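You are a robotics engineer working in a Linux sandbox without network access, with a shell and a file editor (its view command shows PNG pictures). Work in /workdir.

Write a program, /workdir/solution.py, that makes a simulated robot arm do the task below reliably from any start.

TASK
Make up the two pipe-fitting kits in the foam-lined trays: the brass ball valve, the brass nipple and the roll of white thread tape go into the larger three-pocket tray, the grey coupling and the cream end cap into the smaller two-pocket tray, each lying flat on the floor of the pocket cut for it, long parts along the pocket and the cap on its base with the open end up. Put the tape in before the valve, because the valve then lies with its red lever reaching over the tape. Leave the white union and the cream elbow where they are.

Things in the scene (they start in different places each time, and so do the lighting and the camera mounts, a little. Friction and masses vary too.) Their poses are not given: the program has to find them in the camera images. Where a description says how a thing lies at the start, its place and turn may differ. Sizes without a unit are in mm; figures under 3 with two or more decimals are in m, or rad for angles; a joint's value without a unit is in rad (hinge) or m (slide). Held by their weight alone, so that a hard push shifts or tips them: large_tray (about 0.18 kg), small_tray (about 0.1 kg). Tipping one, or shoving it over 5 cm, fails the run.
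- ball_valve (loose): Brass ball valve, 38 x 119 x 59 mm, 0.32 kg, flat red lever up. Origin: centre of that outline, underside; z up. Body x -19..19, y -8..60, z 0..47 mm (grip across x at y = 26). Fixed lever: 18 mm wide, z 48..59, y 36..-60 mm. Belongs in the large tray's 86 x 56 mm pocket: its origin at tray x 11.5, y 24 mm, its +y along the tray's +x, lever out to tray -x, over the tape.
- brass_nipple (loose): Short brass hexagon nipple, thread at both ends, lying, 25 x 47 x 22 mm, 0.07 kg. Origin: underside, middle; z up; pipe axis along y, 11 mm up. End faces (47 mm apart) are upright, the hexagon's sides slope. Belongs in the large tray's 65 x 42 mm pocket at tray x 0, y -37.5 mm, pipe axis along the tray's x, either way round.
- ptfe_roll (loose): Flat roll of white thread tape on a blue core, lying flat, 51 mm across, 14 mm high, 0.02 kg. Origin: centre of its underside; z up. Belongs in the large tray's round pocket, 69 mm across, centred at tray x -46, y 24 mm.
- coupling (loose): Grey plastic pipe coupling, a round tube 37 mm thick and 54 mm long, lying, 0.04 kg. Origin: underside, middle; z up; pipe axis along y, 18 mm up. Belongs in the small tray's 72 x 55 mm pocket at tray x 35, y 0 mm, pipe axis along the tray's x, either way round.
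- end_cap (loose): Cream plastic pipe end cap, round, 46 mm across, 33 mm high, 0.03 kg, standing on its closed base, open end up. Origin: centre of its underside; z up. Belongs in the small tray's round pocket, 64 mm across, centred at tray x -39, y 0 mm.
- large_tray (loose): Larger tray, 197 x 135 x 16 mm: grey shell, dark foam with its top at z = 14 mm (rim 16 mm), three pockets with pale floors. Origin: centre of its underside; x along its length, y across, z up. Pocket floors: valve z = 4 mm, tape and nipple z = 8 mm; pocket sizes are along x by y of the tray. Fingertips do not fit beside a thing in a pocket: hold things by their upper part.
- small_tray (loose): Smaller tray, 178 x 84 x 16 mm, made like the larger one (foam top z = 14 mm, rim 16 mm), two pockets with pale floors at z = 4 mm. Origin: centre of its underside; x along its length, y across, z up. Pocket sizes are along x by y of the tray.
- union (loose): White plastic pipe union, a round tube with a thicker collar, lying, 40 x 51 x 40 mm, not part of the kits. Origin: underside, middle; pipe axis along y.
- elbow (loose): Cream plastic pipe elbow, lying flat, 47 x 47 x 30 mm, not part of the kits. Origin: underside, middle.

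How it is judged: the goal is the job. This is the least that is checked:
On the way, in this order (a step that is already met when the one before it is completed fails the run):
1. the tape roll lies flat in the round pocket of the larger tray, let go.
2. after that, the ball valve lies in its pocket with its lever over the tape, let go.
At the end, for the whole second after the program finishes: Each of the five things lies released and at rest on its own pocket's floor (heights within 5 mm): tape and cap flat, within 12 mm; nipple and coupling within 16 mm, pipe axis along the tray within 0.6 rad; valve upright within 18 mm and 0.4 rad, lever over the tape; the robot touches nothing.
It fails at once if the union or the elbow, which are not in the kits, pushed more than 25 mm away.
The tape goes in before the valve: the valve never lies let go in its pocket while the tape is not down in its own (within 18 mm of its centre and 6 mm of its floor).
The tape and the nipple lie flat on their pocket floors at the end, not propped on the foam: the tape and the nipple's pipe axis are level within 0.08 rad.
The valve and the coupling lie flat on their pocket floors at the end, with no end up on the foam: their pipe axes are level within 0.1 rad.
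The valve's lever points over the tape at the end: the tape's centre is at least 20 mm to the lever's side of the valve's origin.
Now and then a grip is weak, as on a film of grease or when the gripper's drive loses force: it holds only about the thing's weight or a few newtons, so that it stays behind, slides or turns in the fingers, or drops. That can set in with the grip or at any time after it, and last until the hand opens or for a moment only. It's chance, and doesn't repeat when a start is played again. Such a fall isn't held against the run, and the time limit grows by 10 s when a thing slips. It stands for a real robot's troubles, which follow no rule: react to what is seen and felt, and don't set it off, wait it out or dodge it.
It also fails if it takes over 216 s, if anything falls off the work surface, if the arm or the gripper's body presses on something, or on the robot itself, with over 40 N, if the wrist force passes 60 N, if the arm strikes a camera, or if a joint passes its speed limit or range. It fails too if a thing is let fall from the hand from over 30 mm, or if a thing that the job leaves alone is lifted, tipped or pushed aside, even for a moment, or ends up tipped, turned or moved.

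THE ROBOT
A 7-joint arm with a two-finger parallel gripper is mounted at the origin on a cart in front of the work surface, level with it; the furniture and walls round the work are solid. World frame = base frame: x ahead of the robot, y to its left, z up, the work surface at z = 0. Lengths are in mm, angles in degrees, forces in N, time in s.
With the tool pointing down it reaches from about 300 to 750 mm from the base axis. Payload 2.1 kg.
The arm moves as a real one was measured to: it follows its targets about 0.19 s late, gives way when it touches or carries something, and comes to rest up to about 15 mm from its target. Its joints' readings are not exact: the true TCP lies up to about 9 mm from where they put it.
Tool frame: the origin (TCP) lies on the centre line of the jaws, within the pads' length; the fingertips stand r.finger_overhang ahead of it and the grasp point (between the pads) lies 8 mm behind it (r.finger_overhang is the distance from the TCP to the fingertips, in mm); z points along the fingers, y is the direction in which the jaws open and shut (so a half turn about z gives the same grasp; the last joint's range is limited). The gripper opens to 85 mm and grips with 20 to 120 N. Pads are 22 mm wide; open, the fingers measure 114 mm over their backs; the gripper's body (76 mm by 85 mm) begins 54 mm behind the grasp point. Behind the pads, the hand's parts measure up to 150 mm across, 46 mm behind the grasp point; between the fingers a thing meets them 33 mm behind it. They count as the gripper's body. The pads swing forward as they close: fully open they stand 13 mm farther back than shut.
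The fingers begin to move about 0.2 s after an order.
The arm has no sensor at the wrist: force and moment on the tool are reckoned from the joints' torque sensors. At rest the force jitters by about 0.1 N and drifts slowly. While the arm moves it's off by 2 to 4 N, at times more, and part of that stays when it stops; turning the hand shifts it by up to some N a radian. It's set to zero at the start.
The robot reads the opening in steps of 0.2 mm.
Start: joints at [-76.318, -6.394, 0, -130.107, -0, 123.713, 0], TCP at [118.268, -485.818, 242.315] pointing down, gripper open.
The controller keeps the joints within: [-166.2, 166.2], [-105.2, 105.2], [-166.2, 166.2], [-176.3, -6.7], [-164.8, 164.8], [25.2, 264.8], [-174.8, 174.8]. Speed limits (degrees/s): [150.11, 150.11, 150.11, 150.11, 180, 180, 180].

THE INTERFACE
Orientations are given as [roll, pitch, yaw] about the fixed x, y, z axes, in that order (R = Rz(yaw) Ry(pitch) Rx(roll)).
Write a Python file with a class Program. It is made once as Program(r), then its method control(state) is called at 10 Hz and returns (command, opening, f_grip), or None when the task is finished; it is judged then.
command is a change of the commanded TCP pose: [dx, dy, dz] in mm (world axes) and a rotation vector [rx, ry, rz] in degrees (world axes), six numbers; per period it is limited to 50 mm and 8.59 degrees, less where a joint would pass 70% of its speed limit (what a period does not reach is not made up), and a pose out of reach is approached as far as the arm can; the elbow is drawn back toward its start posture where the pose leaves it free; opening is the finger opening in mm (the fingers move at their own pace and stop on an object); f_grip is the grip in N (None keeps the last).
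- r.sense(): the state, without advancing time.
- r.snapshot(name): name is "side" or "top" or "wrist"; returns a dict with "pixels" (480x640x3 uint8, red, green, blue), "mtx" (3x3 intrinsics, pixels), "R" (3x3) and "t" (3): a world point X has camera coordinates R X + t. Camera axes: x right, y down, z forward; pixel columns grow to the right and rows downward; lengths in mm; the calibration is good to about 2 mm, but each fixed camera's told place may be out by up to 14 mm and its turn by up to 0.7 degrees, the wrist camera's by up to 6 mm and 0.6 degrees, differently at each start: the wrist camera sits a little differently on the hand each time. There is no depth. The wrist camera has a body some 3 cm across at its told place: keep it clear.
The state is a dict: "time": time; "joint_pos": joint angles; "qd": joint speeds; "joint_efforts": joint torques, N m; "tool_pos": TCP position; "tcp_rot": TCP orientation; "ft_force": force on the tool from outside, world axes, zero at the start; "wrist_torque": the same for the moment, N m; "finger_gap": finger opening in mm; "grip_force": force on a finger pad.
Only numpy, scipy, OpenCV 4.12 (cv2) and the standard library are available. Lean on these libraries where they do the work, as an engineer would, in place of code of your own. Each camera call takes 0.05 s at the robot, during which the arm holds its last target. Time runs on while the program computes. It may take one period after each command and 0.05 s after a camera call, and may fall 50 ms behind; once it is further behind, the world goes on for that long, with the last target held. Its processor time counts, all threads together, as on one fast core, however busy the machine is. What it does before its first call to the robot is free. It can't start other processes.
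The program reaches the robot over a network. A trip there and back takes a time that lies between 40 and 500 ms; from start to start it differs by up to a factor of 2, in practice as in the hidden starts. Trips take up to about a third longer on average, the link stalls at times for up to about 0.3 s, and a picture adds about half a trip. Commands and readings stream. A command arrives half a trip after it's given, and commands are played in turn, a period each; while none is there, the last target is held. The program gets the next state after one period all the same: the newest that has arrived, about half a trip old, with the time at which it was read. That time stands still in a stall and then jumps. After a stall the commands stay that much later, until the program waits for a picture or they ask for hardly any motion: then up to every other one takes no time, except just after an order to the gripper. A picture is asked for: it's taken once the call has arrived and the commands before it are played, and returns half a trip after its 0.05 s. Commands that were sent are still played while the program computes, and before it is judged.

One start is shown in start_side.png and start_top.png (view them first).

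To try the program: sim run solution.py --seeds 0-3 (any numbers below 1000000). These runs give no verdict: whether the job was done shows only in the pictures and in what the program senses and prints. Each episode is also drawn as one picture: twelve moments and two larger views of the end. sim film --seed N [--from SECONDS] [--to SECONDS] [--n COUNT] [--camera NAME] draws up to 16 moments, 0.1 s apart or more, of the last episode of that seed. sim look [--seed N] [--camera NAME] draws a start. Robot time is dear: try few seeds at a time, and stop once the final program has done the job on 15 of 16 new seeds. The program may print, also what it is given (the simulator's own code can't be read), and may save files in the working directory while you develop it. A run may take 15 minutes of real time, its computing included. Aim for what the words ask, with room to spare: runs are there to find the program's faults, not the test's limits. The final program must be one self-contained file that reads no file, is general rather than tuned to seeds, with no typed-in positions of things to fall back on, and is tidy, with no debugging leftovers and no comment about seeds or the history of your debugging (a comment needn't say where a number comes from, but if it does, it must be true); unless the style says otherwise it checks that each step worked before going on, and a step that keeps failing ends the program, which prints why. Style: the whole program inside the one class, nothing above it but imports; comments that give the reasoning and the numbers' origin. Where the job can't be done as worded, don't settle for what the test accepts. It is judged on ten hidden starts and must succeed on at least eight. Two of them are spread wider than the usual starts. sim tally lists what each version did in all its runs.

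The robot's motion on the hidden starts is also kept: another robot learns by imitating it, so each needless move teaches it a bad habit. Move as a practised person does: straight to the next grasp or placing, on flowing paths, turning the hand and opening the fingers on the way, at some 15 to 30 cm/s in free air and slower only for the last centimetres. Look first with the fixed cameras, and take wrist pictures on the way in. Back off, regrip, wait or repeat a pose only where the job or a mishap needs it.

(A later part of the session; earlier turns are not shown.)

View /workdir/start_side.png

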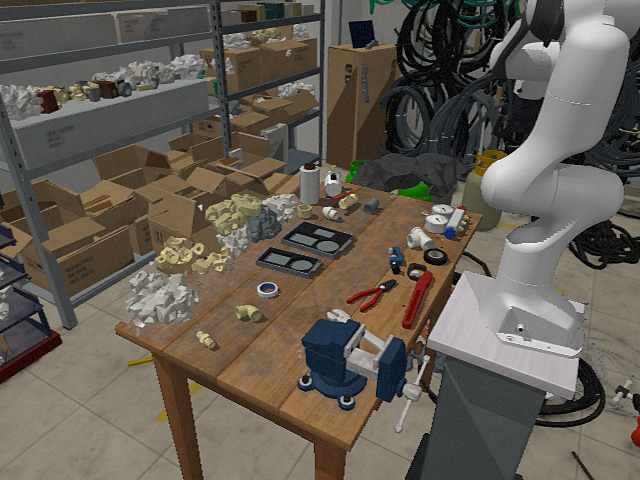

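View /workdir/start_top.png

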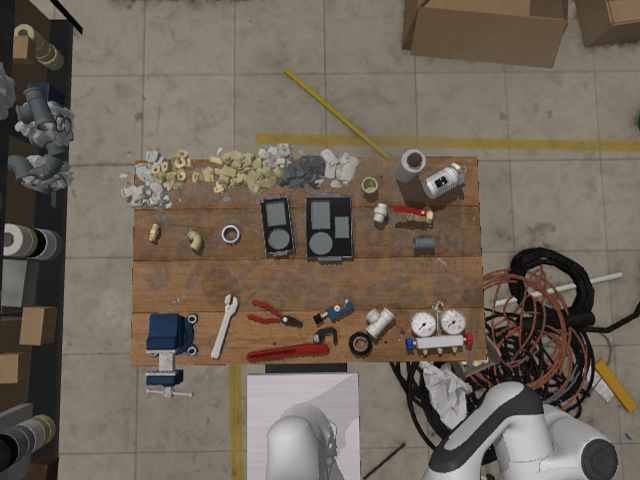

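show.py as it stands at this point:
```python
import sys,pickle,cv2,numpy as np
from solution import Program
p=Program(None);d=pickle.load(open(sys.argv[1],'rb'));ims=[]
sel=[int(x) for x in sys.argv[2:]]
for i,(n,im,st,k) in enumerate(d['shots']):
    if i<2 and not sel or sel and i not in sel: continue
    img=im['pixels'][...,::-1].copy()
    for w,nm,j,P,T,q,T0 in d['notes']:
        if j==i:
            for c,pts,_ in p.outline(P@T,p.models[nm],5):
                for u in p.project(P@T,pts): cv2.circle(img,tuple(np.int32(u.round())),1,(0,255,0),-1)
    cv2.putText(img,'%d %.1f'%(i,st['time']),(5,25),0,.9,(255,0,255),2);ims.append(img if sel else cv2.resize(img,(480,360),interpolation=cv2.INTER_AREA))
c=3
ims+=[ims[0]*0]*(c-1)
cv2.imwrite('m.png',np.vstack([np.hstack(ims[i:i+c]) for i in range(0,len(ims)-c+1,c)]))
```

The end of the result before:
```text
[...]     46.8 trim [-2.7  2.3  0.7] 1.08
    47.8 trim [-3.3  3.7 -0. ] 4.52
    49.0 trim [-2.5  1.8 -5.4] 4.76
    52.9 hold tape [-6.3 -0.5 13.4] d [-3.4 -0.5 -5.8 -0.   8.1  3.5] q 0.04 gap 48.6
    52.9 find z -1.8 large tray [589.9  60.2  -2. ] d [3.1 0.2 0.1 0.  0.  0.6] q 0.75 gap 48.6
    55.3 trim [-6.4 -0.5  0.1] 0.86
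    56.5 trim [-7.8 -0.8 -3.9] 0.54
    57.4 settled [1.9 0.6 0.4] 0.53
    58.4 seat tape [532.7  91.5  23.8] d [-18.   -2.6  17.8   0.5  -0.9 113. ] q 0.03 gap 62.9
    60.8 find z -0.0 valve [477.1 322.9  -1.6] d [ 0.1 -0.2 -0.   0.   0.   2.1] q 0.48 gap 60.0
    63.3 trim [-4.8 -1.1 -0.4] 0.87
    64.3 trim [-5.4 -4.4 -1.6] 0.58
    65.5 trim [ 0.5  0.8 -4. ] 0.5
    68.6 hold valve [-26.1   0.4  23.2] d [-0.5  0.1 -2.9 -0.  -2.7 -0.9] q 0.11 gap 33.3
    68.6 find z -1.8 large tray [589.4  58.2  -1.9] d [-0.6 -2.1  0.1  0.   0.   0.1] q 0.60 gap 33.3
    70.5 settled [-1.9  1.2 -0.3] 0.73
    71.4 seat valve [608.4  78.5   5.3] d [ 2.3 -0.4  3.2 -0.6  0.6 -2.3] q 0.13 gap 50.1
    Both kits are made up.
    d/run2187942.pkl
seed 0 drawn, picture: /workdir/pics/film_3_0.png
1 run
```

```bash
cd /workdir; python3 show.py d/run2187942.pkl
```

View /workdir/m.png

View /workdir/pics/film_3_0.png

```bash
cd /workdir; cat > lg.py <<'E'
import sys,pickle,numpy as np
np.set_printoptions(precision=1,suppress=True,linewidth=220,floatmode='fixed')
d=pickle.load(open(sys.argv[1],'rb'))
for st,sent,ref,q,lean,op,held in d['log']:
    if float(sys.argv[2])<=st['time']<=float(sys.argv[3]): print('%.2f'%st['time'],ref[:4],'e',st['tool_pos']-ref[:3],'dq',q-st['joint_pos'],'lean',lean,'F',st['ft_force'],'%.0f %.1f %.0f'%(op,st['finger_gap'],st['grip_force']))
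E
python3 lg.py d/run2187942.pkl 4 11;python3 lg.py d/run2187942.pkl 18 22
```

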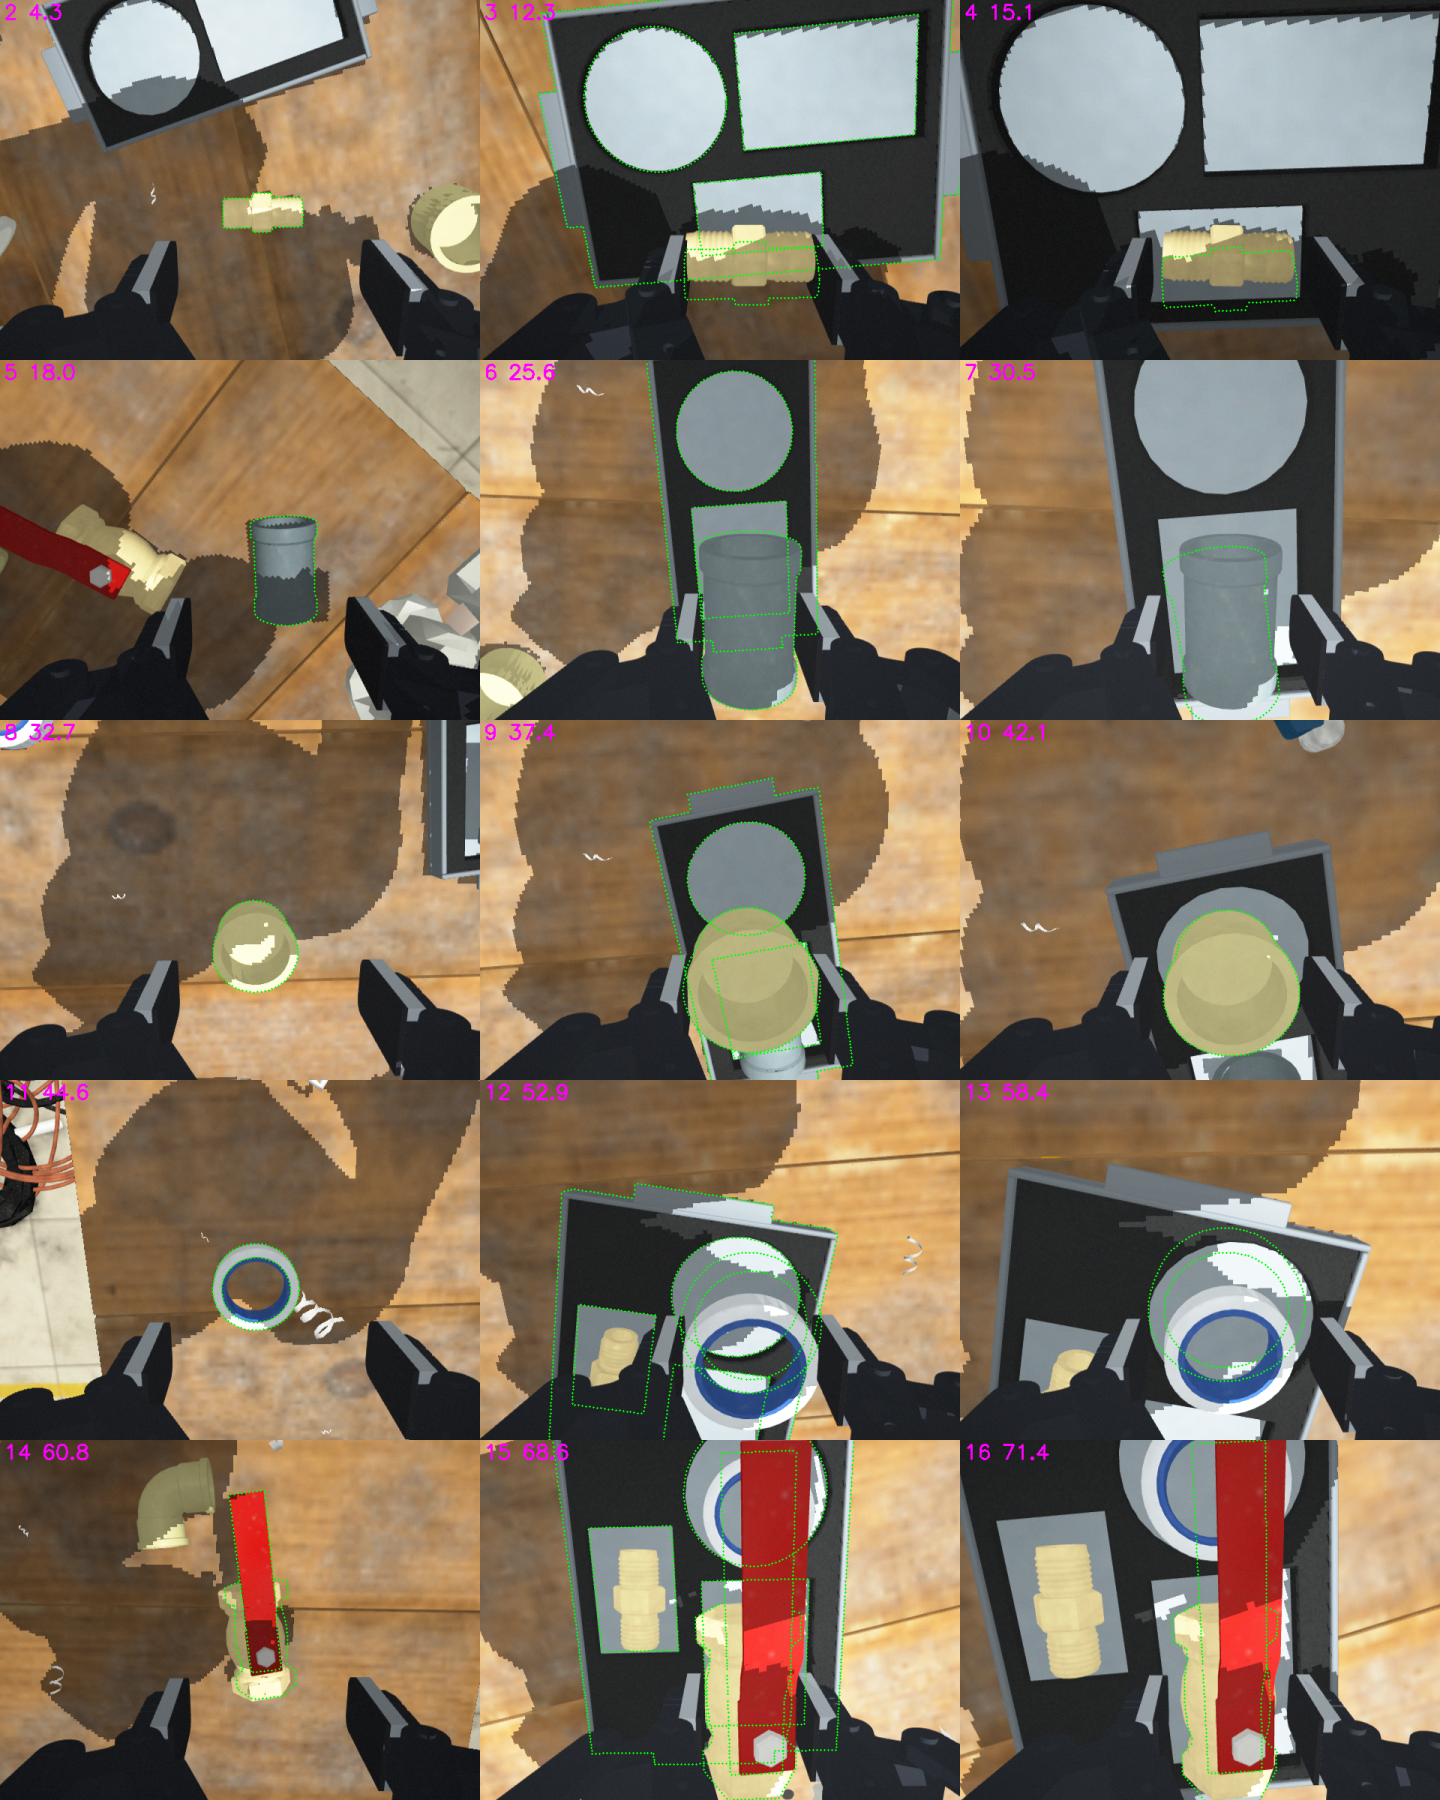

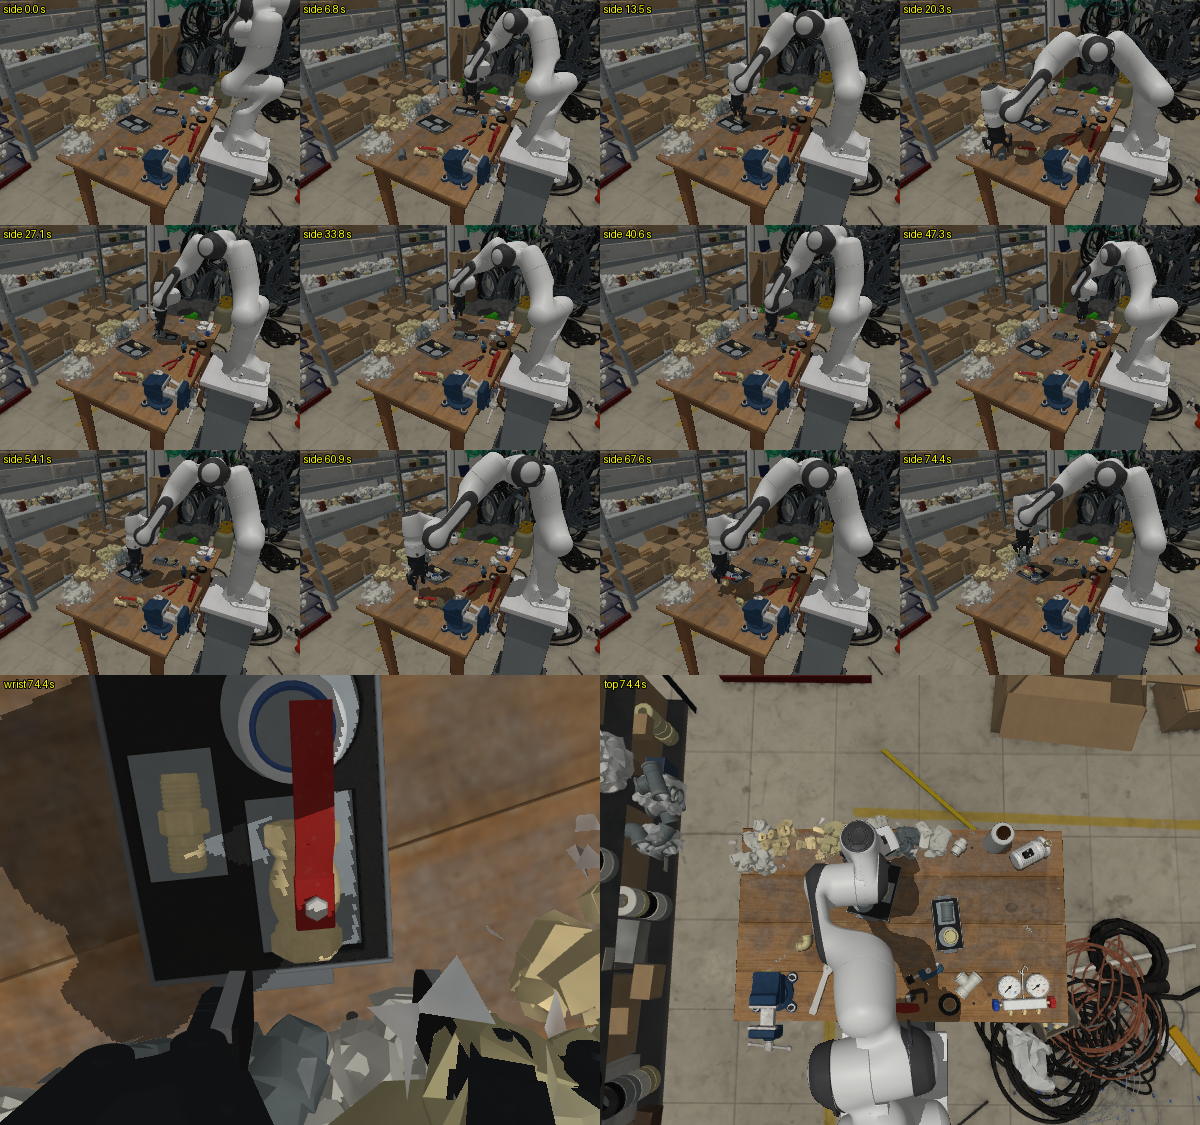

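```text
4.49 [ 487.2 -269.0  103.2  -99.9] e [ 0.6  2.9 -4.1] dq [ 0.5 -0.6 -0.7 -0.1 -0.0 -0.0 -4.2] lean [ 0.4  1.0 -0.4  0.4  0.9 -0.3  5.7] F [ 1.5 -0.4 -0.9] 69 68.9 0
4.57 [ 485.0 -271.9   96.8 -100.9] e [2.9 5.7 2.4] dq [ 1.0  0.0 -1.5 -0.4 -0.0  0.9 -3.5] lean [ 0.4  1.0 -0.4 -0.2  0.8  0.4  5.7] F [ 1.5 -0.5 -0.8] 69 68.9 0
4.69 [ 483.4 -274.0   86.5 -101.7] e [ 4.6  8.0 12.7] dq [ 1.4  1.1 -2.4 -0.6 -0.3  2.2 -2.9] lean [ 0.4  1.0 -0.4 -0.6  0.2  0.9  5.7] F [ 1.2 -0.4 -0.8] 69 68.9 0
4.79 [ 483.0 -274.5   73.7 -101.9] e [ 5.0  8.5 25.6] dq [ 2.0  2.6 -3.1 -0.7 -0.7  3.8 -2.4] lean [ 0.4  1.0 -0.4 -0.6 -0.4  0.9  5.7] F [ 1.1 -0.5 -0.8] 69 68.9 0
4.90 [ 483.0 -274.5   59.7 -101.9] e [ 5.0  8.6 39.5] dq [ 2.6  4.3 -3.8 -0.7 -1.2  5.5 -2.1] lean [ 0.4  1.0 -0.4 -0.6 -0.9  0.9  5.7] F [ 1.2 -0.4 -0.9] 69 68.9 0
4.98 [ 483.0 -274.5   46.1 -101.9] e [ 5.1  8.3 53.3] dq [ 3.1  6.0 -4.5 -0.6 -1.7  7.1 -1.8] lean [ 0.4  1.0 -0.4  0.0 -0.9  0.9  5.7] F [ 1.0 -0.6 -1.1] 69 68.9 0
5.10 [ 483.0 -274.5   34.0 -101.9] e [ 4.5  7.2 65.0] dq [ 3.4  7.5 -4.7 -0.5 -2.1  8.5 -1.9] lean [ 0.4  1.0 -0.4  0.6 -0.9  0.9  5.7] F [ 1.1 -0.4 -0.0] 69 68.9 0
5.20 [ 483.0 -274.5   24.6 -101.9] e [ 1.6  6.2 71.3] dq [ 3.5  8.5 -4.6 -0.3 -2.5  9.6 -2.3] lean [ 0.4  1.0 -0.4  1.2 -0.9  0.9  5.7] F [ 1.5 -0.9  0.7] 69 68.9 0
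5.29 [ 483.0 -274.5   18.3 -101.9] e [-2.5  5.3 71.4] dq [ 3.4  8.9 -4.2  0.2 -2.6 10.0 -2.6] lean [ 0.4  1.0 -0.4  1.2 -0.9  0.9  5.7] F [ 2.3 -0.3  0.5] 69 68.9 0
5.38 [ 483.0 -274.5   15.2 -101.9] e [-5.6  4.4 65.3] dq [ 3.1  8.5 -3.7  0.6 -2.5  9.3 -2.9] lean [ 0.4  1.0 -0.4  1.2 -0.4  0.9  5.4] F [1.8 0.0 1.3] 69 68.9 0
5.49 [ 483.0 -274.5   14.7 -101.9] e [-7.7  4.4 52.2] dq [ 2.5  7.2 -2.8  1.0 -2.4  7.6 -3.0] lean [ 0.4  1.0 -0.4  1.2  0.2  0.9  4.4] F [ 1.9 -1.4  0.1] 69 68.9 0
5.58 [ 483.0 -274.5   14.7 -101.9] e [-7.8  4.4 39.7] dq [ 1.9  5.7 -2.2  1.1 -2.0  6.0 -3.2] lean [ 0.4  0.8 -0.4  1.2  0.8  0.9  3.2] F [ 1.1 -0.9 -0.2] 69 68.9 0
5.70 [ 483.0 -274.5   14.7 -101.9] e [-6.5  4.2 25.6] dq [ 1.3  3.9 -1.4  1.1 -1.5  3.8 -3.6] lean [ 0.4  0.7 -0.4  1.1  0.9  0.9  2.1] F [ 1.8 -1.2 -1.1] 69 68.9 0
5.79 [ 483.0 -274.5   14.7 -101.9] e [-4.4  3.2 17.0] dq [ 0.9  2.7 -1.0  0.9 -1.1  2.4 -3.9] lean [ 0.4  0.6 -0.4  1.1  0.9  0.9  1.0] F [ 1.5 -0.0 -0.8] 69 68.9 0
5.88 [ 483.0 -274.5   14.7 -101.9] e [-1.6  1.5 10.7] dq [ 0.5  1.6 -0.5  0.5 -0.9  1.4 -4.0] lean [ 0.4  0.4 -0.4  1.0  0.9  0.9 -0.1] F [ 2.2 -0.9  0.1] 69 68.9 0
5.99 [ 483.0 -274.5   14.7 -101.9] e [0.5 0.1 4.7] dq [ 0.1  0.6 -0.1  0.0 -0.7  0.6 -4.2] lean [ 0.4  0.3 -0.4  1.0  0.9  0.9 -0.6] F [ 1.7 -0.1  0.2] 69 68.9 0
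6.09 [ 483.0 -274.5   14.7 -101.9] e [ 1.3 -0.3  0.6] dq [-0.0 -0.1 -0.0 -0.3 -0.6  0.2 -4.3] lean [ 0.4  0.2 -0.4  0.9  0.9  0.9 -0.6] F [ 1.7  0.2 -1.5] 69 68.9 0
6.19 [ 483.0 -274.5   14.7 -101.9] e [ 2.0 -0.3 -1.3] dq [ 0.1 -0.4 -0.1 -0.4 -0.4  0.0 -4.4] lean [ 0.4  0.1 -0.4  0.9  0.9  0.9 -0.6] F [ 2.0 -0.4 -0.7] 69 68.9 0
6.28 [ 483.0 -274.5   14.7 -101.9] e [ 2.6 -0.5 -1.2] dq [ 0.2 -0.4 -0.3 -0.5 -0.3 -0.0 -4.2] lean [ 0.4 -0.1 -0.4  0.9  0.9  0.9 -0.6] F [ 1.7 -0.3 -0.8] 69 68.9 0
6.37 [ 483.0 -274.5   14.7 -101.9] e [ 3.4 -1.0 -0.6] dq [ 0.4 -0.5 -0.4 -0.6 -0.1 -0.0 -3.7] lean [ 0.4 -0.2 -0.4  0.8  0.9  0.9 -0.6] F [ 2.1 -0.1 -0.3] 69 68.9 0
6.49 [ 483.0 -274.5   14.7 -101.9] e [ 4.5 -1.7  0.2] dq [ 0.6 -0.5 -0.6 -0.7  0.0  0.0 -2.6] lean [ 0.4 -0.3 -0.4  0.8  0.9  0.9 -0.6] F [ 1.1 -0.3  0.1] 69 68.9 0
6.60 [ 483.0 -274.5   14.7 -101.9] e [ 5.1 -2.2  0.6] dq [ 0.7 -0.5 -0.7 -0.8  0.2 -0.0 -1.7] lean [ 0.4 -0.4 -0.4  0.8  0.9  0.9 -0.6] F [ 1.1 -0.4 -0.2] 69 68.9 0
6.68 [ 483.0 -274.5   14.7 -101.9] e [ 5.4 -2.7  0.9] dq [ 0.8 -0.5 -0.7 -0.8  0.3 -0.0 -1.3] lean [ 0.4 -0.5 -0.4  0.7  0.9  0.9 -0.6] F [ 0.9  0.6 -0.5] 69 68.9 0
6.79 [ 483.0 -274.5   14.7 -101.9] e [ 5.8 -3.4  1.1] dq [ 0.7 -0.5 -0.6 -0.9  0.4 -0.1 -1.1] lean [ 0.4 -0.6 -0.4  0.7  0.9  0.9 -0.6] F [ 0.4  0.5 -0.8] 69 68.9 0
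6.89 [ 483.0 -274.5   14.7 -101.9] e [ 6.2 -4.0  1.3] dq [ 0.6 -0.5 -0.5 -1.0  0.5 -0.1 -1.0] lean [ 0.4 -0.6 -0.4  0.7  0.9  0.9 -0.6] F [ 0.5  0.9 -0.7] 69 68.9 0
7.00 [ 483.0 -274.5   14.7 -101.9] e [ 6.7 -4.3  1.6] dq [ 0.5 -1.1 -0.4 -2.5  0.5  0.7 -0.8] lean [ 0.4 -1.2 -0.4  0.1  0.9  0.9 -0.2] F [ 0.2  0.6 -1.0] 69 68.9 0
7.09 [ 483.0 -274.5   14.7 -101.9] e [ 7.1 -4.5  1.8] dq [ 0.4 -1.2 -0.3 -2.6  0.4  0.7 -0.7] lean [ 0.4 -1.2 -0.4  0.1  0.9  0.9 -0.6] F [ 0.1  0.6 -0.8] 69 68.9 0
7.19 [ 483.0 -274.5   14.7 -101.9] e [ 7.6 -4.8  2.0] dq [ 0.3 -1.2 -0.2 -2.6  0.4  0.7 -0.7] lean [ 0.4 -1.2 -0.4  0.1  0.9  0.9 -0.6] F [ 0.6  0.8 -0.7] 69 68.9 0
7.30 [ 483.0 -274.5   14.7 -101.9] e [ 8.1 -5.1  2.3] dq [ 0.1 -1.2 -0.1 -2.7  0.3  0.7 -0.6] lean [ 0.4 -1.2 -0.4  0.0  0.9  0.9 -0.6] F [ 1.1  0.1 -1.1] 69 68.9 0
7.39 [ 483.0 -274.5   14.7 -101.9] e [ 8.4 -5.4  2.7] dq [ 0.1 -1.1 -0.0 -2.7  0.2  0.6 -0.6] lean [ 0.4 -1.2 -0.4  0.0  0.9  0.9 -0.6] F [ 1.1  0.0 -1.1] 69 68.9 0
7.50 [ 483.0 -274.5   14.7 -101.9] e [ 8.7 -5.6  3.5] dq [-0.0 -1.0  0.1 -2.7  0.1  0.6 -0.5] lean [ 0.4 -1.2 -0.4 -0.0  0.9  0.9 -0.6] F [ 1.7 -0.1 -1.1] 69 68.9 0
7.58 [ 483.0 -274.5   14.7 -101.9] e [ 9.0 -5.8  4.1] dq [-0.1 -1.0  0.1 -2.7  0.1  0.7 -0.5] lean [ 0.4 -1.2 -0.4 -0.0  0.9  0.9 -0.6] F [ 2.2  0.1 -1.2] 69 68.9 0
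7.70 [ 483.0 -274.5   14.7 -101.9] e [ 7.9 -5.0  4.5] dq [-0.3 -0.7  0.3 -2.3  0.0  0.5 -0.6] lean [ 0.4 -1.2 -0.4 -0.1  0.9  0.9 -0.6] F [ 2.4  0.2 -1.3] 69 68.9 0
7.79 [ 483.0 -274.5   14.7 -101.9] e [ 6.5 -3.8  4.7] dq [-0.3 -0.5  0.3 -2.0  0.0  0.4 -0.6] lean [ 0.4 -1.2 -0.4 -0.1  0.9  0.9 -0.6] F [ 2.5  0.5 -1.2] 69 68.9 0
7.89 [ 483.0 -274.5   14.7 -101.9] e [ 5.6 -3.0  4.8] dq [-0.4 -0.4  0.4 -1.8 -0.0  0.4 -0.5] lean [ 0.4 -1.2 -0.4 -0.1  0.9  0.9 -0.6] F [ 2.6 -0.2 -0.6] 69 68.9 0
7.99 [ 483.0 -274.5   14.7 -101.9] e [ 5.1 -2.7  4.9] dq [-0.5 -0.3  0.4 -1.7 -0.1  0.3 -0.5] lean [ 0.4 -1.2 -0.4 -0.1  0.9  0.9 -0.6] F [ 2.4 -0.6 -0.7] 69 68.9 0
8.10 [ 483.0 -274.5   14.7 -101.9] e [ 4.7 -2.6  4.8] dq [-0.5 -0.3  0.5 -1.6 -0.1  0.3 -0.4] lean [ 0.4 -1.2 -0.4 -0.1  0.9  0.9 -0.6] F [ 2.8 -0.1 -0.5] 69 68.9 0
8.20 [ 483.0 -274.5   14.7 -101.9] e [ 4.5 -2.6  4.6] dq [-0.5 -0.2  0.4 -2.6 -0.3  1.4 -0.3] lean [ 0.4 -0.8 -0.4 -0.6  0.8  0.9 -0.3] F [ 2.7 -0.4 -0.4] 69 68.9 0
8.28 [ 483.0 -274.5   14.7 -101.9] e [ 4.4 -2.5  4.5] dq [-0.6 -0.2  0.5 -2.5 -0.3  1.3 -0.3] lean [ 0.4 -0.8 -0.4 -0.6  0.9  0.9 -0.6] F [ 2.3 -0.5 -0.1] 69 68.9 0
8.40 [ 483.0 -274.5   14.7 -101.9] e [ 4.2 -2.4  4.3] dq [-0.6 -0.2  0.5 -2.5 -0.3  1.3 -0.2] lean [ 0.4 -0.9 -0.4 -0.6  0.9  0.9 -0.6] F [ 2.0 -0.6  0.2] 69 68.9 0
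8.48 [ 483.0 -274.5   14.7 -101.9] e [ 4.1 -2.3  4.2] dq [-0.7 -0.2  0.6 -2.5 -0.4  1.3 -0.2] lean [ 0.4 -0.9 -0.4 -0.6  0.9  0.9 -0.6] F [ 2.3 -0.8  0.2] 69 68.9 0
8.60 [ 483.0 -274.5   14.7 -101.9] e [ 3.9 -2.2  4.0] dq [-0.7 -0.2  0.6 -2.5 -0.4  1.3 -0.2] lean [ 0.4 -1.0 -0.4 -0.6  0.9  0.9 -0.6] F [ 2.2 -0.8  0.0] 69 68.9 0
8.70 [ 483.0 -274.5   14.7 -101.9] e [ 3.7 -2.1  3.9] dq [-0.8 -0.2  0.7 -2.5 -0.4  1.3 -0.2] lean [ 0.4 -1.0 -0.4 -0.6  0.9  0.9 -0.6] F [ 2.0 -0.7  0.1] 69 68.9 0
8.78 [ 483.0 -274.5   14.7 -101.9] e [ 2.8 -1.5  3.2] dq [-0.8 -0.2  0.7 -2.4 -0.4  1.3 -0.2] lean [ 0.4 -1.1 -0.4 -0.6  0.9  0.9 -0.6] F [ 2.9 -1.2  0.9] 69 68.9 0
8.89 [ 483.0 -274.5   14.7 -101.9] e [-2.3  1.5 -0.9] dq [-0.9 -0.2  0.8 -1.6 -0.5  1.0 -0.2] lean [ 0.4 -1.1 -0.4 -0.6  0.9  0.9 -0.6] F [ 1.5 -0.3 -0.4] 69 68.9 0
9.00 [ 483.0 -274.5   14.7 -101.9] e [-6.5  4.2 -4.4] dq [-0.9 -0.2  0.8 -0.9 -0.5  0.5 -0.2] lean [ 0.4 -1.1 -0.4 -0.6  0.9  0.9 -0.6] F [ 0.9 -1.3  0.1] 69 68.9 0
9.09 [ 483.0 -274.5   14.7 -101.9] e [-7.6  4.9 -5.5] dq [-0.9 -0.2  0.8 -0.7 -0.5  0.3 -0.2] lean [ 0.4 -1.2 -0.4 -0.6  0.9  0.9 -0.6] F [ 0.6 -1.5 -0.4] 69 68.9 0
9.19 [ 483.0 -274.5   14.7 -101.9] e [-7.5  4.8 -5.5] dq [-1.0 -0.1  0.9  0.8 -0.4 -1.1 -0.4] lean [ 0.1 -0.4 -0.4  0.0  0.9  0.2 -0.6] F [ 1.0 -1.8  0.1] 0 68.9 0
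9.28 [ 483.0 -274.5   14.7 -101.9] e [-7.4  4.6 -5.4] dq [-1.0 -0.2  0.9  0.8 -0.4 -1.1 -0.4] lean [ 0.4 -0.5 -0.4  0.0  0.9  0.2 -0.6] F [ 0.9 -1.4  0.4] 0 68.9 0
9.39 [ 483.0 -274.5   14.7 -101.9] e [-7.2  4.4 -5.4] dq [-1.0 -0.2  0.9  0.8 -0.4 -1.2 -0.4] lean [ 0.4 -0.5 -0.4  0.0  0.9  0.2 -0.6] F [ 1.2 -1.0  0.0] 0 68.9 0
9.45 [ 483.0 -274.5   14.7 -101.9] e [-7.1  4.4 -5.3] dq [-1.0 -0.2  0.9  0.8 -0.4 -1.2 -0.4] lean [ 0.4 -0.5 -0.4  0.0  0.9  0.2 -0.6] F [ 1.0 -1.2 -0.1] 0 68.9 0
9.59 [ 483.0 -274.5   14.7 -101.9] e [-6.9  4.2 -5.0] dq [-1.1 -0.1  0.9  0.8 -0.4 -1.2 -0.4] lean [ 0.4 -0.6 -0.4 -0.0  0.9  0.3 -0.6] F [ 1.0 -1.2 -0.2] 0 68.9 0
9.69 [ 483.0 -274.5   16.9 -101.9] e [-6.7  4.1 -6.9] dq [-1.0  0.1  1.0  1.8 -0.4 -2.0 -0.4] lean [ 0.4  0.2 -0.4  0.6  0.9 -0.5 -0.6] F [ 1.0 -1.8 -0.3] 0 68.9 0
9.80 [ 483.0 -274.5   27.1 -101.9] e [ -6.5   3.6 -16.6] dq [-1.1 -1.2  1.2  1.6 -0.2 -3.2 -0.5] lean [ 0.2 -0.6 -0.1 -0.0  0.9 -1.2 -0.6] F [ 1.2 -1.3 -0.3] 0 68.9 0
9.90 [ 483.0 -274.5   43.2 -101.9] e [ -5.5   1.5 -31.6] dq [-1.2 -3.3  1.4  1.2 -0.0 -5.1 -0.6] lean [-0.1 -1.2  0.1 -0.6  0.9 -1.3 -0.6] F [ 0.9 -1.1  0.4] 0 62.1 0
9.98 [ 483.4 -273.2   59.4 -101.9] e [ -4.6  -1.1 -46.7] dq [-1.1 -5.4  1.6  0.8  0.3 -7.0 -0.5] lean [ 0.2 -1.2  0.4 -0.6  0.9 -1.3 -0.6] F [ 1.0 -1.8  0.0] 0 49.7 0
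10.08 [ 485.5 -266.6   69.5 -102.0] e [ -5.0  -8.5 -55.2] dq [-0.6 -6.7  1.8  0.4  0.4 -8.1  0.2] lean [ 0.4 -1.2  0.4 -0.6  0.9 -1.3  1.5] F [ 1.1  0.2 -0.5] 0 45.5 51
10.19 [ 489.7 -253.2   71.8 -102.1] e [ -8.9 -21.4 -57.3] dq [ 0.4 -7.3  2.1 -0.1  0.3 -8.2  1.8] lean [ 0.4 -1.2  0.4 -0.6  0.4 -1.3  3.6] F [ 1.3  0.2 -0.8] 0 45.5 51
10.29 [ 496.0 -233.4   71.8 -102.3] e [-15.0 -40.9 -57.3] dq [ 2.0 -7.7  2.6 -0.8  0.0 -7.9  4.3] lean [ 0.4 -1.2  0.4 -0.6 -0.2 -0.6  5.7] F [ 1.5 -0.3 -1.2] 0 45.5 51
10.39 [ 503.9 -208.5   71.8 -102.6] e [-23.1 -65.3 -56.8] dq [ 4.1 -8.1  3.2 -1.7 -0.3 -7.0  7.5] lean [ 0.4 -1.2  0.4 -0.6 -0.8  0.2  5.7] F [ 1.0 -0.1 -1.7] 0 45.5 51
10.47 [ 512.6 -180.9   71.8 -102.9] e [-31.9 -92.7 -54.6] dq [ 6.4 -8.1  3.8 -2.4 -0.7 -5.9 11.2] lean [ 0.4 -1.2  0.4 -0.6 -0.9  0.9  5.7] F [ 1.9  0.6 -2.9] 0 45.5 51
10.60 [ 521.5 -152.8   71.8 -103.1] e [ -40.0 -120.6  -42.6] dq [ 8.8 -6.7  4.4 -2.7 -1.3 -3.9 15.0] lean [ 0.4 -1.2  0.4 -0.6 -0.9  0.9  5.7] F [ 1.4 -1.2 -2.4] 0 45.5 51
10.68 [ 530.3 -124.8   71.8 -103.4] e [ -47.1 -147.2  -29.4] dq [11.1 -4.9  5.0 -2.4 -1.9 -2.4 18.7] lean [ 0.4 -0.5  0.4  0.0 -0.9  0.2  5.7] F [ 1.6 -1.1 -1.9] 0 45.5 51
10.78 [ 539.2  -96.7   71.8 -103.7] e [ -51.8 -170.1  -12.9] dq [12.9 -2.5  5.5 -1.8 -2.7 -0.8 21.5] lean [ 0.4  0.2  0.4  0.6 -0.9 -0.6  5.7] F [ 1.0 -1.4 -0.3] 0 45.5 51
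10.89 [ 548.0  -68.7   71.8 -104.0] e [ -54.2 -187.2   -0.5] dq [14.1 -0.3  6.0 -0.6 -3.1 -0.1 22.3] lean [ 0.4  1.0  0.4  1.2 -0.9 -1.3  5.7] F [ 1.4 -2.2 -0.3] 0 45.5 51
11.00 [ 556.8  -41.0   71.8 -104.3] e [ -55.1 -195.9    3.9] dq [14.5  1.3  6.4  1.2 -3.4 -0.6 22.2] lean [ 0.4  1.0  0.4  1.2 -0.9 -1.3  5.7] F [ 1.1 -1.9 -1.4] 0 45.5 51
18.14 [577.5 379.7  95.6 -48.2] e [-5.9 -1.1  0.2] dq [-2.0  0.9  2.2  1.0 -2.0  0.0 -0.0] lean [ 0.4  1.0 -0.4  1.2  0.9  0.2 -0.6] F [-2.1  0.6 -0.1] 59 59.0 0
18.23 [578.6 379.8  86.1 -47.6] e [-6.5 -1.4  9.9] dq [-1.6  1.8  1.8  1.0 -2.0  0.9 -0.6] lean [ 0.4  1.0 -0.4  1.2  0.7  0.9 -0.6] F [-2.9  0.3 -0.5] 59 59.0 0
18.33 [578.9 379.8  74.3 -47.4] e [-6.7 -1.4 22.0] dq [-1.2  2.9  1.3  1.0 -2.0  2.1 -0.7] lean [ 0.4  1.0 -0.4  1.0  0.6  0.9 -0.6] F [-2.5 -0.1 -0.7] 59 59.0 0
18.44 [578.9 379.8  61.4 -47.4] e [-6.6 -1.4 35.0] dq [-0.8  4.1  0.7  1.0 -2.0  3.3 -0.7] lean [ 0.4  1.0 -0.4  0.7  0.4  0.9 -0.5] F [-2.6 -0.1 -0.5] 59 59.0 0
18.54 [578.9 379.8  48.8 -47.4] e [-6.6 -1.4 47.6] dq [-0.4  5.2  0.2  1.0 -2.0  4.5 -0.7] lean [ 0.4  1.0 -0.4  1.2  0.4  0.9 -0.5] F [-2.5 -0.0 -0.3] 59 59.0 0
18.64 [578.9 379.8  37.6 -47.4] e [-6.3 -1.6 58.8] dq [-0.0  6.3 -0.3  1.1 -2.0  5.5 -0.7] lean [ 0.4  1.0 -0.4  1.2  0.6  0.9 -0.6] F [-3.0  0.3 -0.6] 59 59.0 0
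18.74 [578.9 379.8  28.9 -47.4] e [-5.2 -2.4 67.2] dq [ 0.3  7.1 -0.6  1.1 -1.9  6.3 -0.6] lean [ 0.4  1.0 -0.4  1.2  0.9  0.9 -0.6] F [-3.7  0.3 -0.6] 59 59.0 0
18.83 [578.9 379.8  23.0 -47.4] e [-3.6 -3.1 71.0] dq [ 0.5  7.4 -0.7  1.0 -1.8  6.7 -0.2] lean [ 0.4  1.0 -0.4  1.2  0.9  0.9 -0.6] F [-3.1  0.4  0.2] 59 59.0 0
18.95 [578.9 379.8  20.2 -47.4] e [-1.2 -3.1 66.6] dq [ 0.4  6.9 -0.5  1.0 -1.7  5.9  0.3] lean [ 0.4  1.0 -0.4  1.2  0.9  0.9 -0.6] F [-2.0 -0.6  0.3] 59 59.0 0
19.03 [578.9 379.8  19.7 -47.4] e [-1.0 -3.4 57.5] dq [ 0.2  6.1 -0.2  1.0 -1.5  5.1  0.4] lean [ 0.4  1.0 -0.4  1.2  0.9  0.9 -0.6] F [-1.8  0.1  1.0] 59 59.0 0
19.15 [578.9 379.8  19.7 -47.4] e [-1.2 -3.3 40.8] dq [-0.2  4.5  0.3  1.0 -1.3  3.6  0.4] lean [ 0.4  0.7 -0.4  1.1  0.9  0.9 -0.6] F [-2.4 -0.1 -0.4] 59 59.0 0
19.22 [578.9 379.8  19.7 -47.4] e [-1.1 -3.0 31.4] dq [-0.4  3.6  0.5  1.0 -1.2  2.7  0.3] lean [ 0.4  0.5 -0.4  1.1  0.9  0.9 -0.6] F [-2.0  1.0  0.7] 59 59.0 0
19.35 [578.9 379.8  19.7 -47.4] e [-1.4 -2.4 15.1] dq [-0.7  2.0  1.0  0.8 -1.3  1.2  0.4] lean [ 0.4  0.3 -0.4  1.0  0.9  0.9 -0.6] F [-3.5 -0.5 -1.4] 59 59.0 0
19.43 [578.9 379.8  19.7 -47.4] e [-1.6 -2.2  7.9] dq [-0.8  1.2  1.1  0.7 -1.3  0.6  0.3] lean [ 0.4  0.0 -0.4  0.9  0.9  0.9 -0.6] F [-2.3  0.3 -0.2] 59 59.0 0
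19.55 [578.9 379.8  19.7 -47.4] e [-1.4 -2.0 -0.3] dq [-1.0  0.3  1.4  0.4 -1.5 -0.1  0.4] lean [ 0.4 -0.2 -0.4  0.9  0.9  0.9 -0.6] F [-1.9  1.1  0.3] 59 59.0 0
19.64 [578.9 379.8  19.7 -47.4] e [-1.0 -1.8 -3.3] dq [-1.1 -0.0  1.5  0.3 -1.5 -0.3  0.4] lean [ 0.4 -0.4 -0.4  0.8  0.9  0.9 -0.6] F [-2.2  1.2  0.7] 59 59.0 0
19.74 [578.9 379.8  19.7 -47.4] e [-0.4 -1.5 -3.8] dq [-1.2 -0.2  1.6  0.1 -1.6 -0.4  0.5] lean [ 0.4 -0.6 -0.4  0.8  0.9  0.9 -0.6] F [-2.8  0.7  0.8] 59 59.0 0
19.85 [578.9 379.8  19.7 -47.4] e [ 1.1 -0.4 -2.4] dq [-1.4 -0.2  1.7 -0.1 -1.7 -0.4  0.6] lean [ 0.4 -0.8 -0.4  0.7  0.9  0.9 -0.6] F [-3.1 -0.0 -0.2] 59 59.0 0
19.93 [578.9 379.8  19.7 -47.4] e [ 2.4  0.5 -1.1] dq [-1.4 -0.2  1.7 -0.3 -1.7 -0.3  0.6] lean [ 0.4 -0.9 -0.4  0.7  0.9  0.9 -0.6] F [-2.8  0.0  0.1] 59 59.0 0
20.05 [578.9 379.8  19.7 -47.4] e [4.2 1.7 0.6] dq [-1.5 -0.2  1.8 -0.6 -1.8 -0.3  0.6] lean [ 0.4 -1.1 -0.4  0.6  0.9  0.9 -0.6] F [-3.0  0.8 -0.1] 59 59.0 0
20.13 [578.9 379.8  19.7 -47.4] e [5.2 2.4 1.6] dq [-1.5 -0.2  1.9 -0.8 -1.8 -0.3  0.7] lean [ 0.4 -1.2 -0.4  0.6  0.9  0.9 -0.6] F [-3.0  0.9 -0.3] 59 59.0 0
20.25 [578.9 379.8  19.7 -47.4] e [6.6 3.2 2.8] dq [-1.6 -0.2  2.0 -1.0 -1.9 -0.3  0.7] lean [ 0.4 -1.2 -0.4  0.6  0.9  0.9 -0.6] F [-3.0  0.1 -1.2] 59 59.0 0
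20.34 [578.9 379.8  19.7 -47.4] e [7.5 3.8 3.8] dq [-1.7 -0.2  2.0 -1.1 -1.9 -0.3  0.7] lean [ 0.4 -1.2 -0.4  0.5  0.9  0.9 -0.6] F [-2.9 -0.6 -0.8] 59 59.0 0
20.45 [578.9 379.8  19.7 -47.4] e [8.4 4.3 5.4] dq [-1.7 -0.2  2.1 -1.2 -2.0 -0.3  0.8] lean [ 0.4 -1.2 -0.4  0.5  0.9  0.9 -0.6] F [-2.3 -0.4 -1.4] 59 59.0 0
20.54 [578.9 379.8  19.7 -47.4] e [9.1 4.6 7.0] dq [-1.9 -0.6  2.0 -3.2 -2.1  1.2  0.8] lean [ 0.4 -1.2 -0.4 -0.1  0.9  0.9 -0.6] F [-1.9 -0.3 -1.2] 59 59.0 0
20.64 [578.9 379.8  19.7 -47.4] e [9.8 5.0 9.0] dq [-1.9 -0.4  2.1 -3.2 -2.1  1.2  0.9] lean [ 0.4 -1.2 -0.4 -0.1  0.9  0.9 -0.6] F [-1.7 -0.1 -1.7] 59 59.0 0
20.74 [578.9 379.8  19.7 -47.4] e [10.5  5.4 10.9] dq [-2.0 -0.3  2.1 -3.2 -2.1  1.2  0.9] lean [ 0.4 -1.2 -0.4 -0.2  0.9  0.9 -0.6] F [-2.4  0.3 -0.5] 59 59.0 0
20.85 [578.9 379.8  19.7 -47.4] e [11.1  5.8 12.6] dq [-2.0 -0.1  2.2 -3.2 -2.1  1.2  0.9] lean [ 0.4 -1.2 -0.4 -0.2  0.9  0.9 -0.6] F [-2.8 -0.1 -0.2] 59 59.0 0
20.93 [578.9 379.8  19.7 -47.4] e [11.3  5.9 13.1] dq [-2.0 -0.1  2.2 -3.3 -2.1  1.2  0.9] lean [ 0.4 -1.2 -0.4 -0.2  0.9  0.9 -0.6] F [-3.3  0.1 -1.1] 59 59.0 0
21.03 [578.9 379.8  19.7 -47.4] e [11.2  5.9 13.1] dq [-2.0 -0.1  2.2 -3.3 -2.2  1.3  0.9] lean [ 0.4 -1.2 -0.4 -0.3  0.9  0.9 -0.6] F [-3.1  0.3 -1.1] 59 59.0 0
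21.15 [578.9 379.8  19.7 -47.4] e [10.3  5.3 12.0] dq [-2.1 -0.1  2.3 -3.1 -2.2  1.2  0.9] lean [ 0.4 -1.2 -0.4 -0.3  0.9  0.9 -0.6] F [-2.2  0.5  0.7] 59 59.0 0
21.23 [578.9 379.8  19.7 -47.4] e [7.8 3.7 8.6] dq [-2.0 -0.1  2.2 -2.6 -2.2  1.0  0.9] lean [ 0.4 -1.2 -0.4 -0.3  0.9  0.9 -0.6] F [-2.3  0.8  1.3] 59 59.0 0
21.33 [578.9 379.8  19.7 -47.4] e [4.3 1.4 3.9] dq [-2.0 -0.1  2.3 -1.9 -2.1  0.5  0.9] lean [ 0.4 -1.2 -0.4 -0.4  0.9  0.9 -0.6] F [-3.0  1.0  0.2] 59 59.0 0
21.44 [578.9 379.8  19.7 -47.4] e [2.8 0.3 1.7] dq [-2.0 -0.1  2.3 -1.5 -2.1  0.3  0.9] lean [ 0.4 -1.2 -0.4 -0.4  0.9  0.9 -0.6] F [-2.2  1.5 -0.2] 59 59.0 0
21.54 [578.9 379.8  19.7 -47.4] e [2.5 0.1 1.2] dq [-2.0 -0.1  2.3 -1.5 -2.1  0.3  0.9] lean [ 0.4 -1.2 -0.4 -0.4  0.9  0.9 -0.6] F [-2.2  1.4 -0.4] 0 59.0 0
21.65 [578.9 379.8  19.7 -47.4] e [2.5 0.1 1.2] dq [-2.0 -0.1  2.3 -1.5 -2.2  0.3  0.9] lean [ 0.4 -1.2 -0.4 -0.4  0.9  0.9 -0.6] F [-2.1  1.5 -0.5] 0 59.0 0
21.75 [578.9 379.8  19.7 -47.4] e [2.5 0.1 1.1] dq [-2.0 -0.2  2.3 -1.5 -2.1  0.3  0.9] lean [ 0.4 -1.2 -0.4 -0.5  0.9  0.9 -0.6] F [-2.0  1.7 -0.5] 0 59.0 0
21.85 [578.9 379.8  19.7 -47.4] e [2.4 0.1 1.1] dq [-2.0 -0.2  2.3 -1.5 -2.1  0.3  0.9] lean [ 0.4 -1.2 -0.4 -0.5  0.9  0.9 -0.6] F [-1.9  1.6 -0.3] 0 59.0 0
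21.95 [578.9 379.8  19.7 -47.4] e [2.3 0.1 0.9] dq [-2.0 -0.2  2.3 -1.5 -2.1  0.3  0.9] lean [ 0.4 -1.2 -0.4 -0.5  0.9  0.9 -0.6] F [-2.1  1.5 -0.3] 0 59.0 0
```

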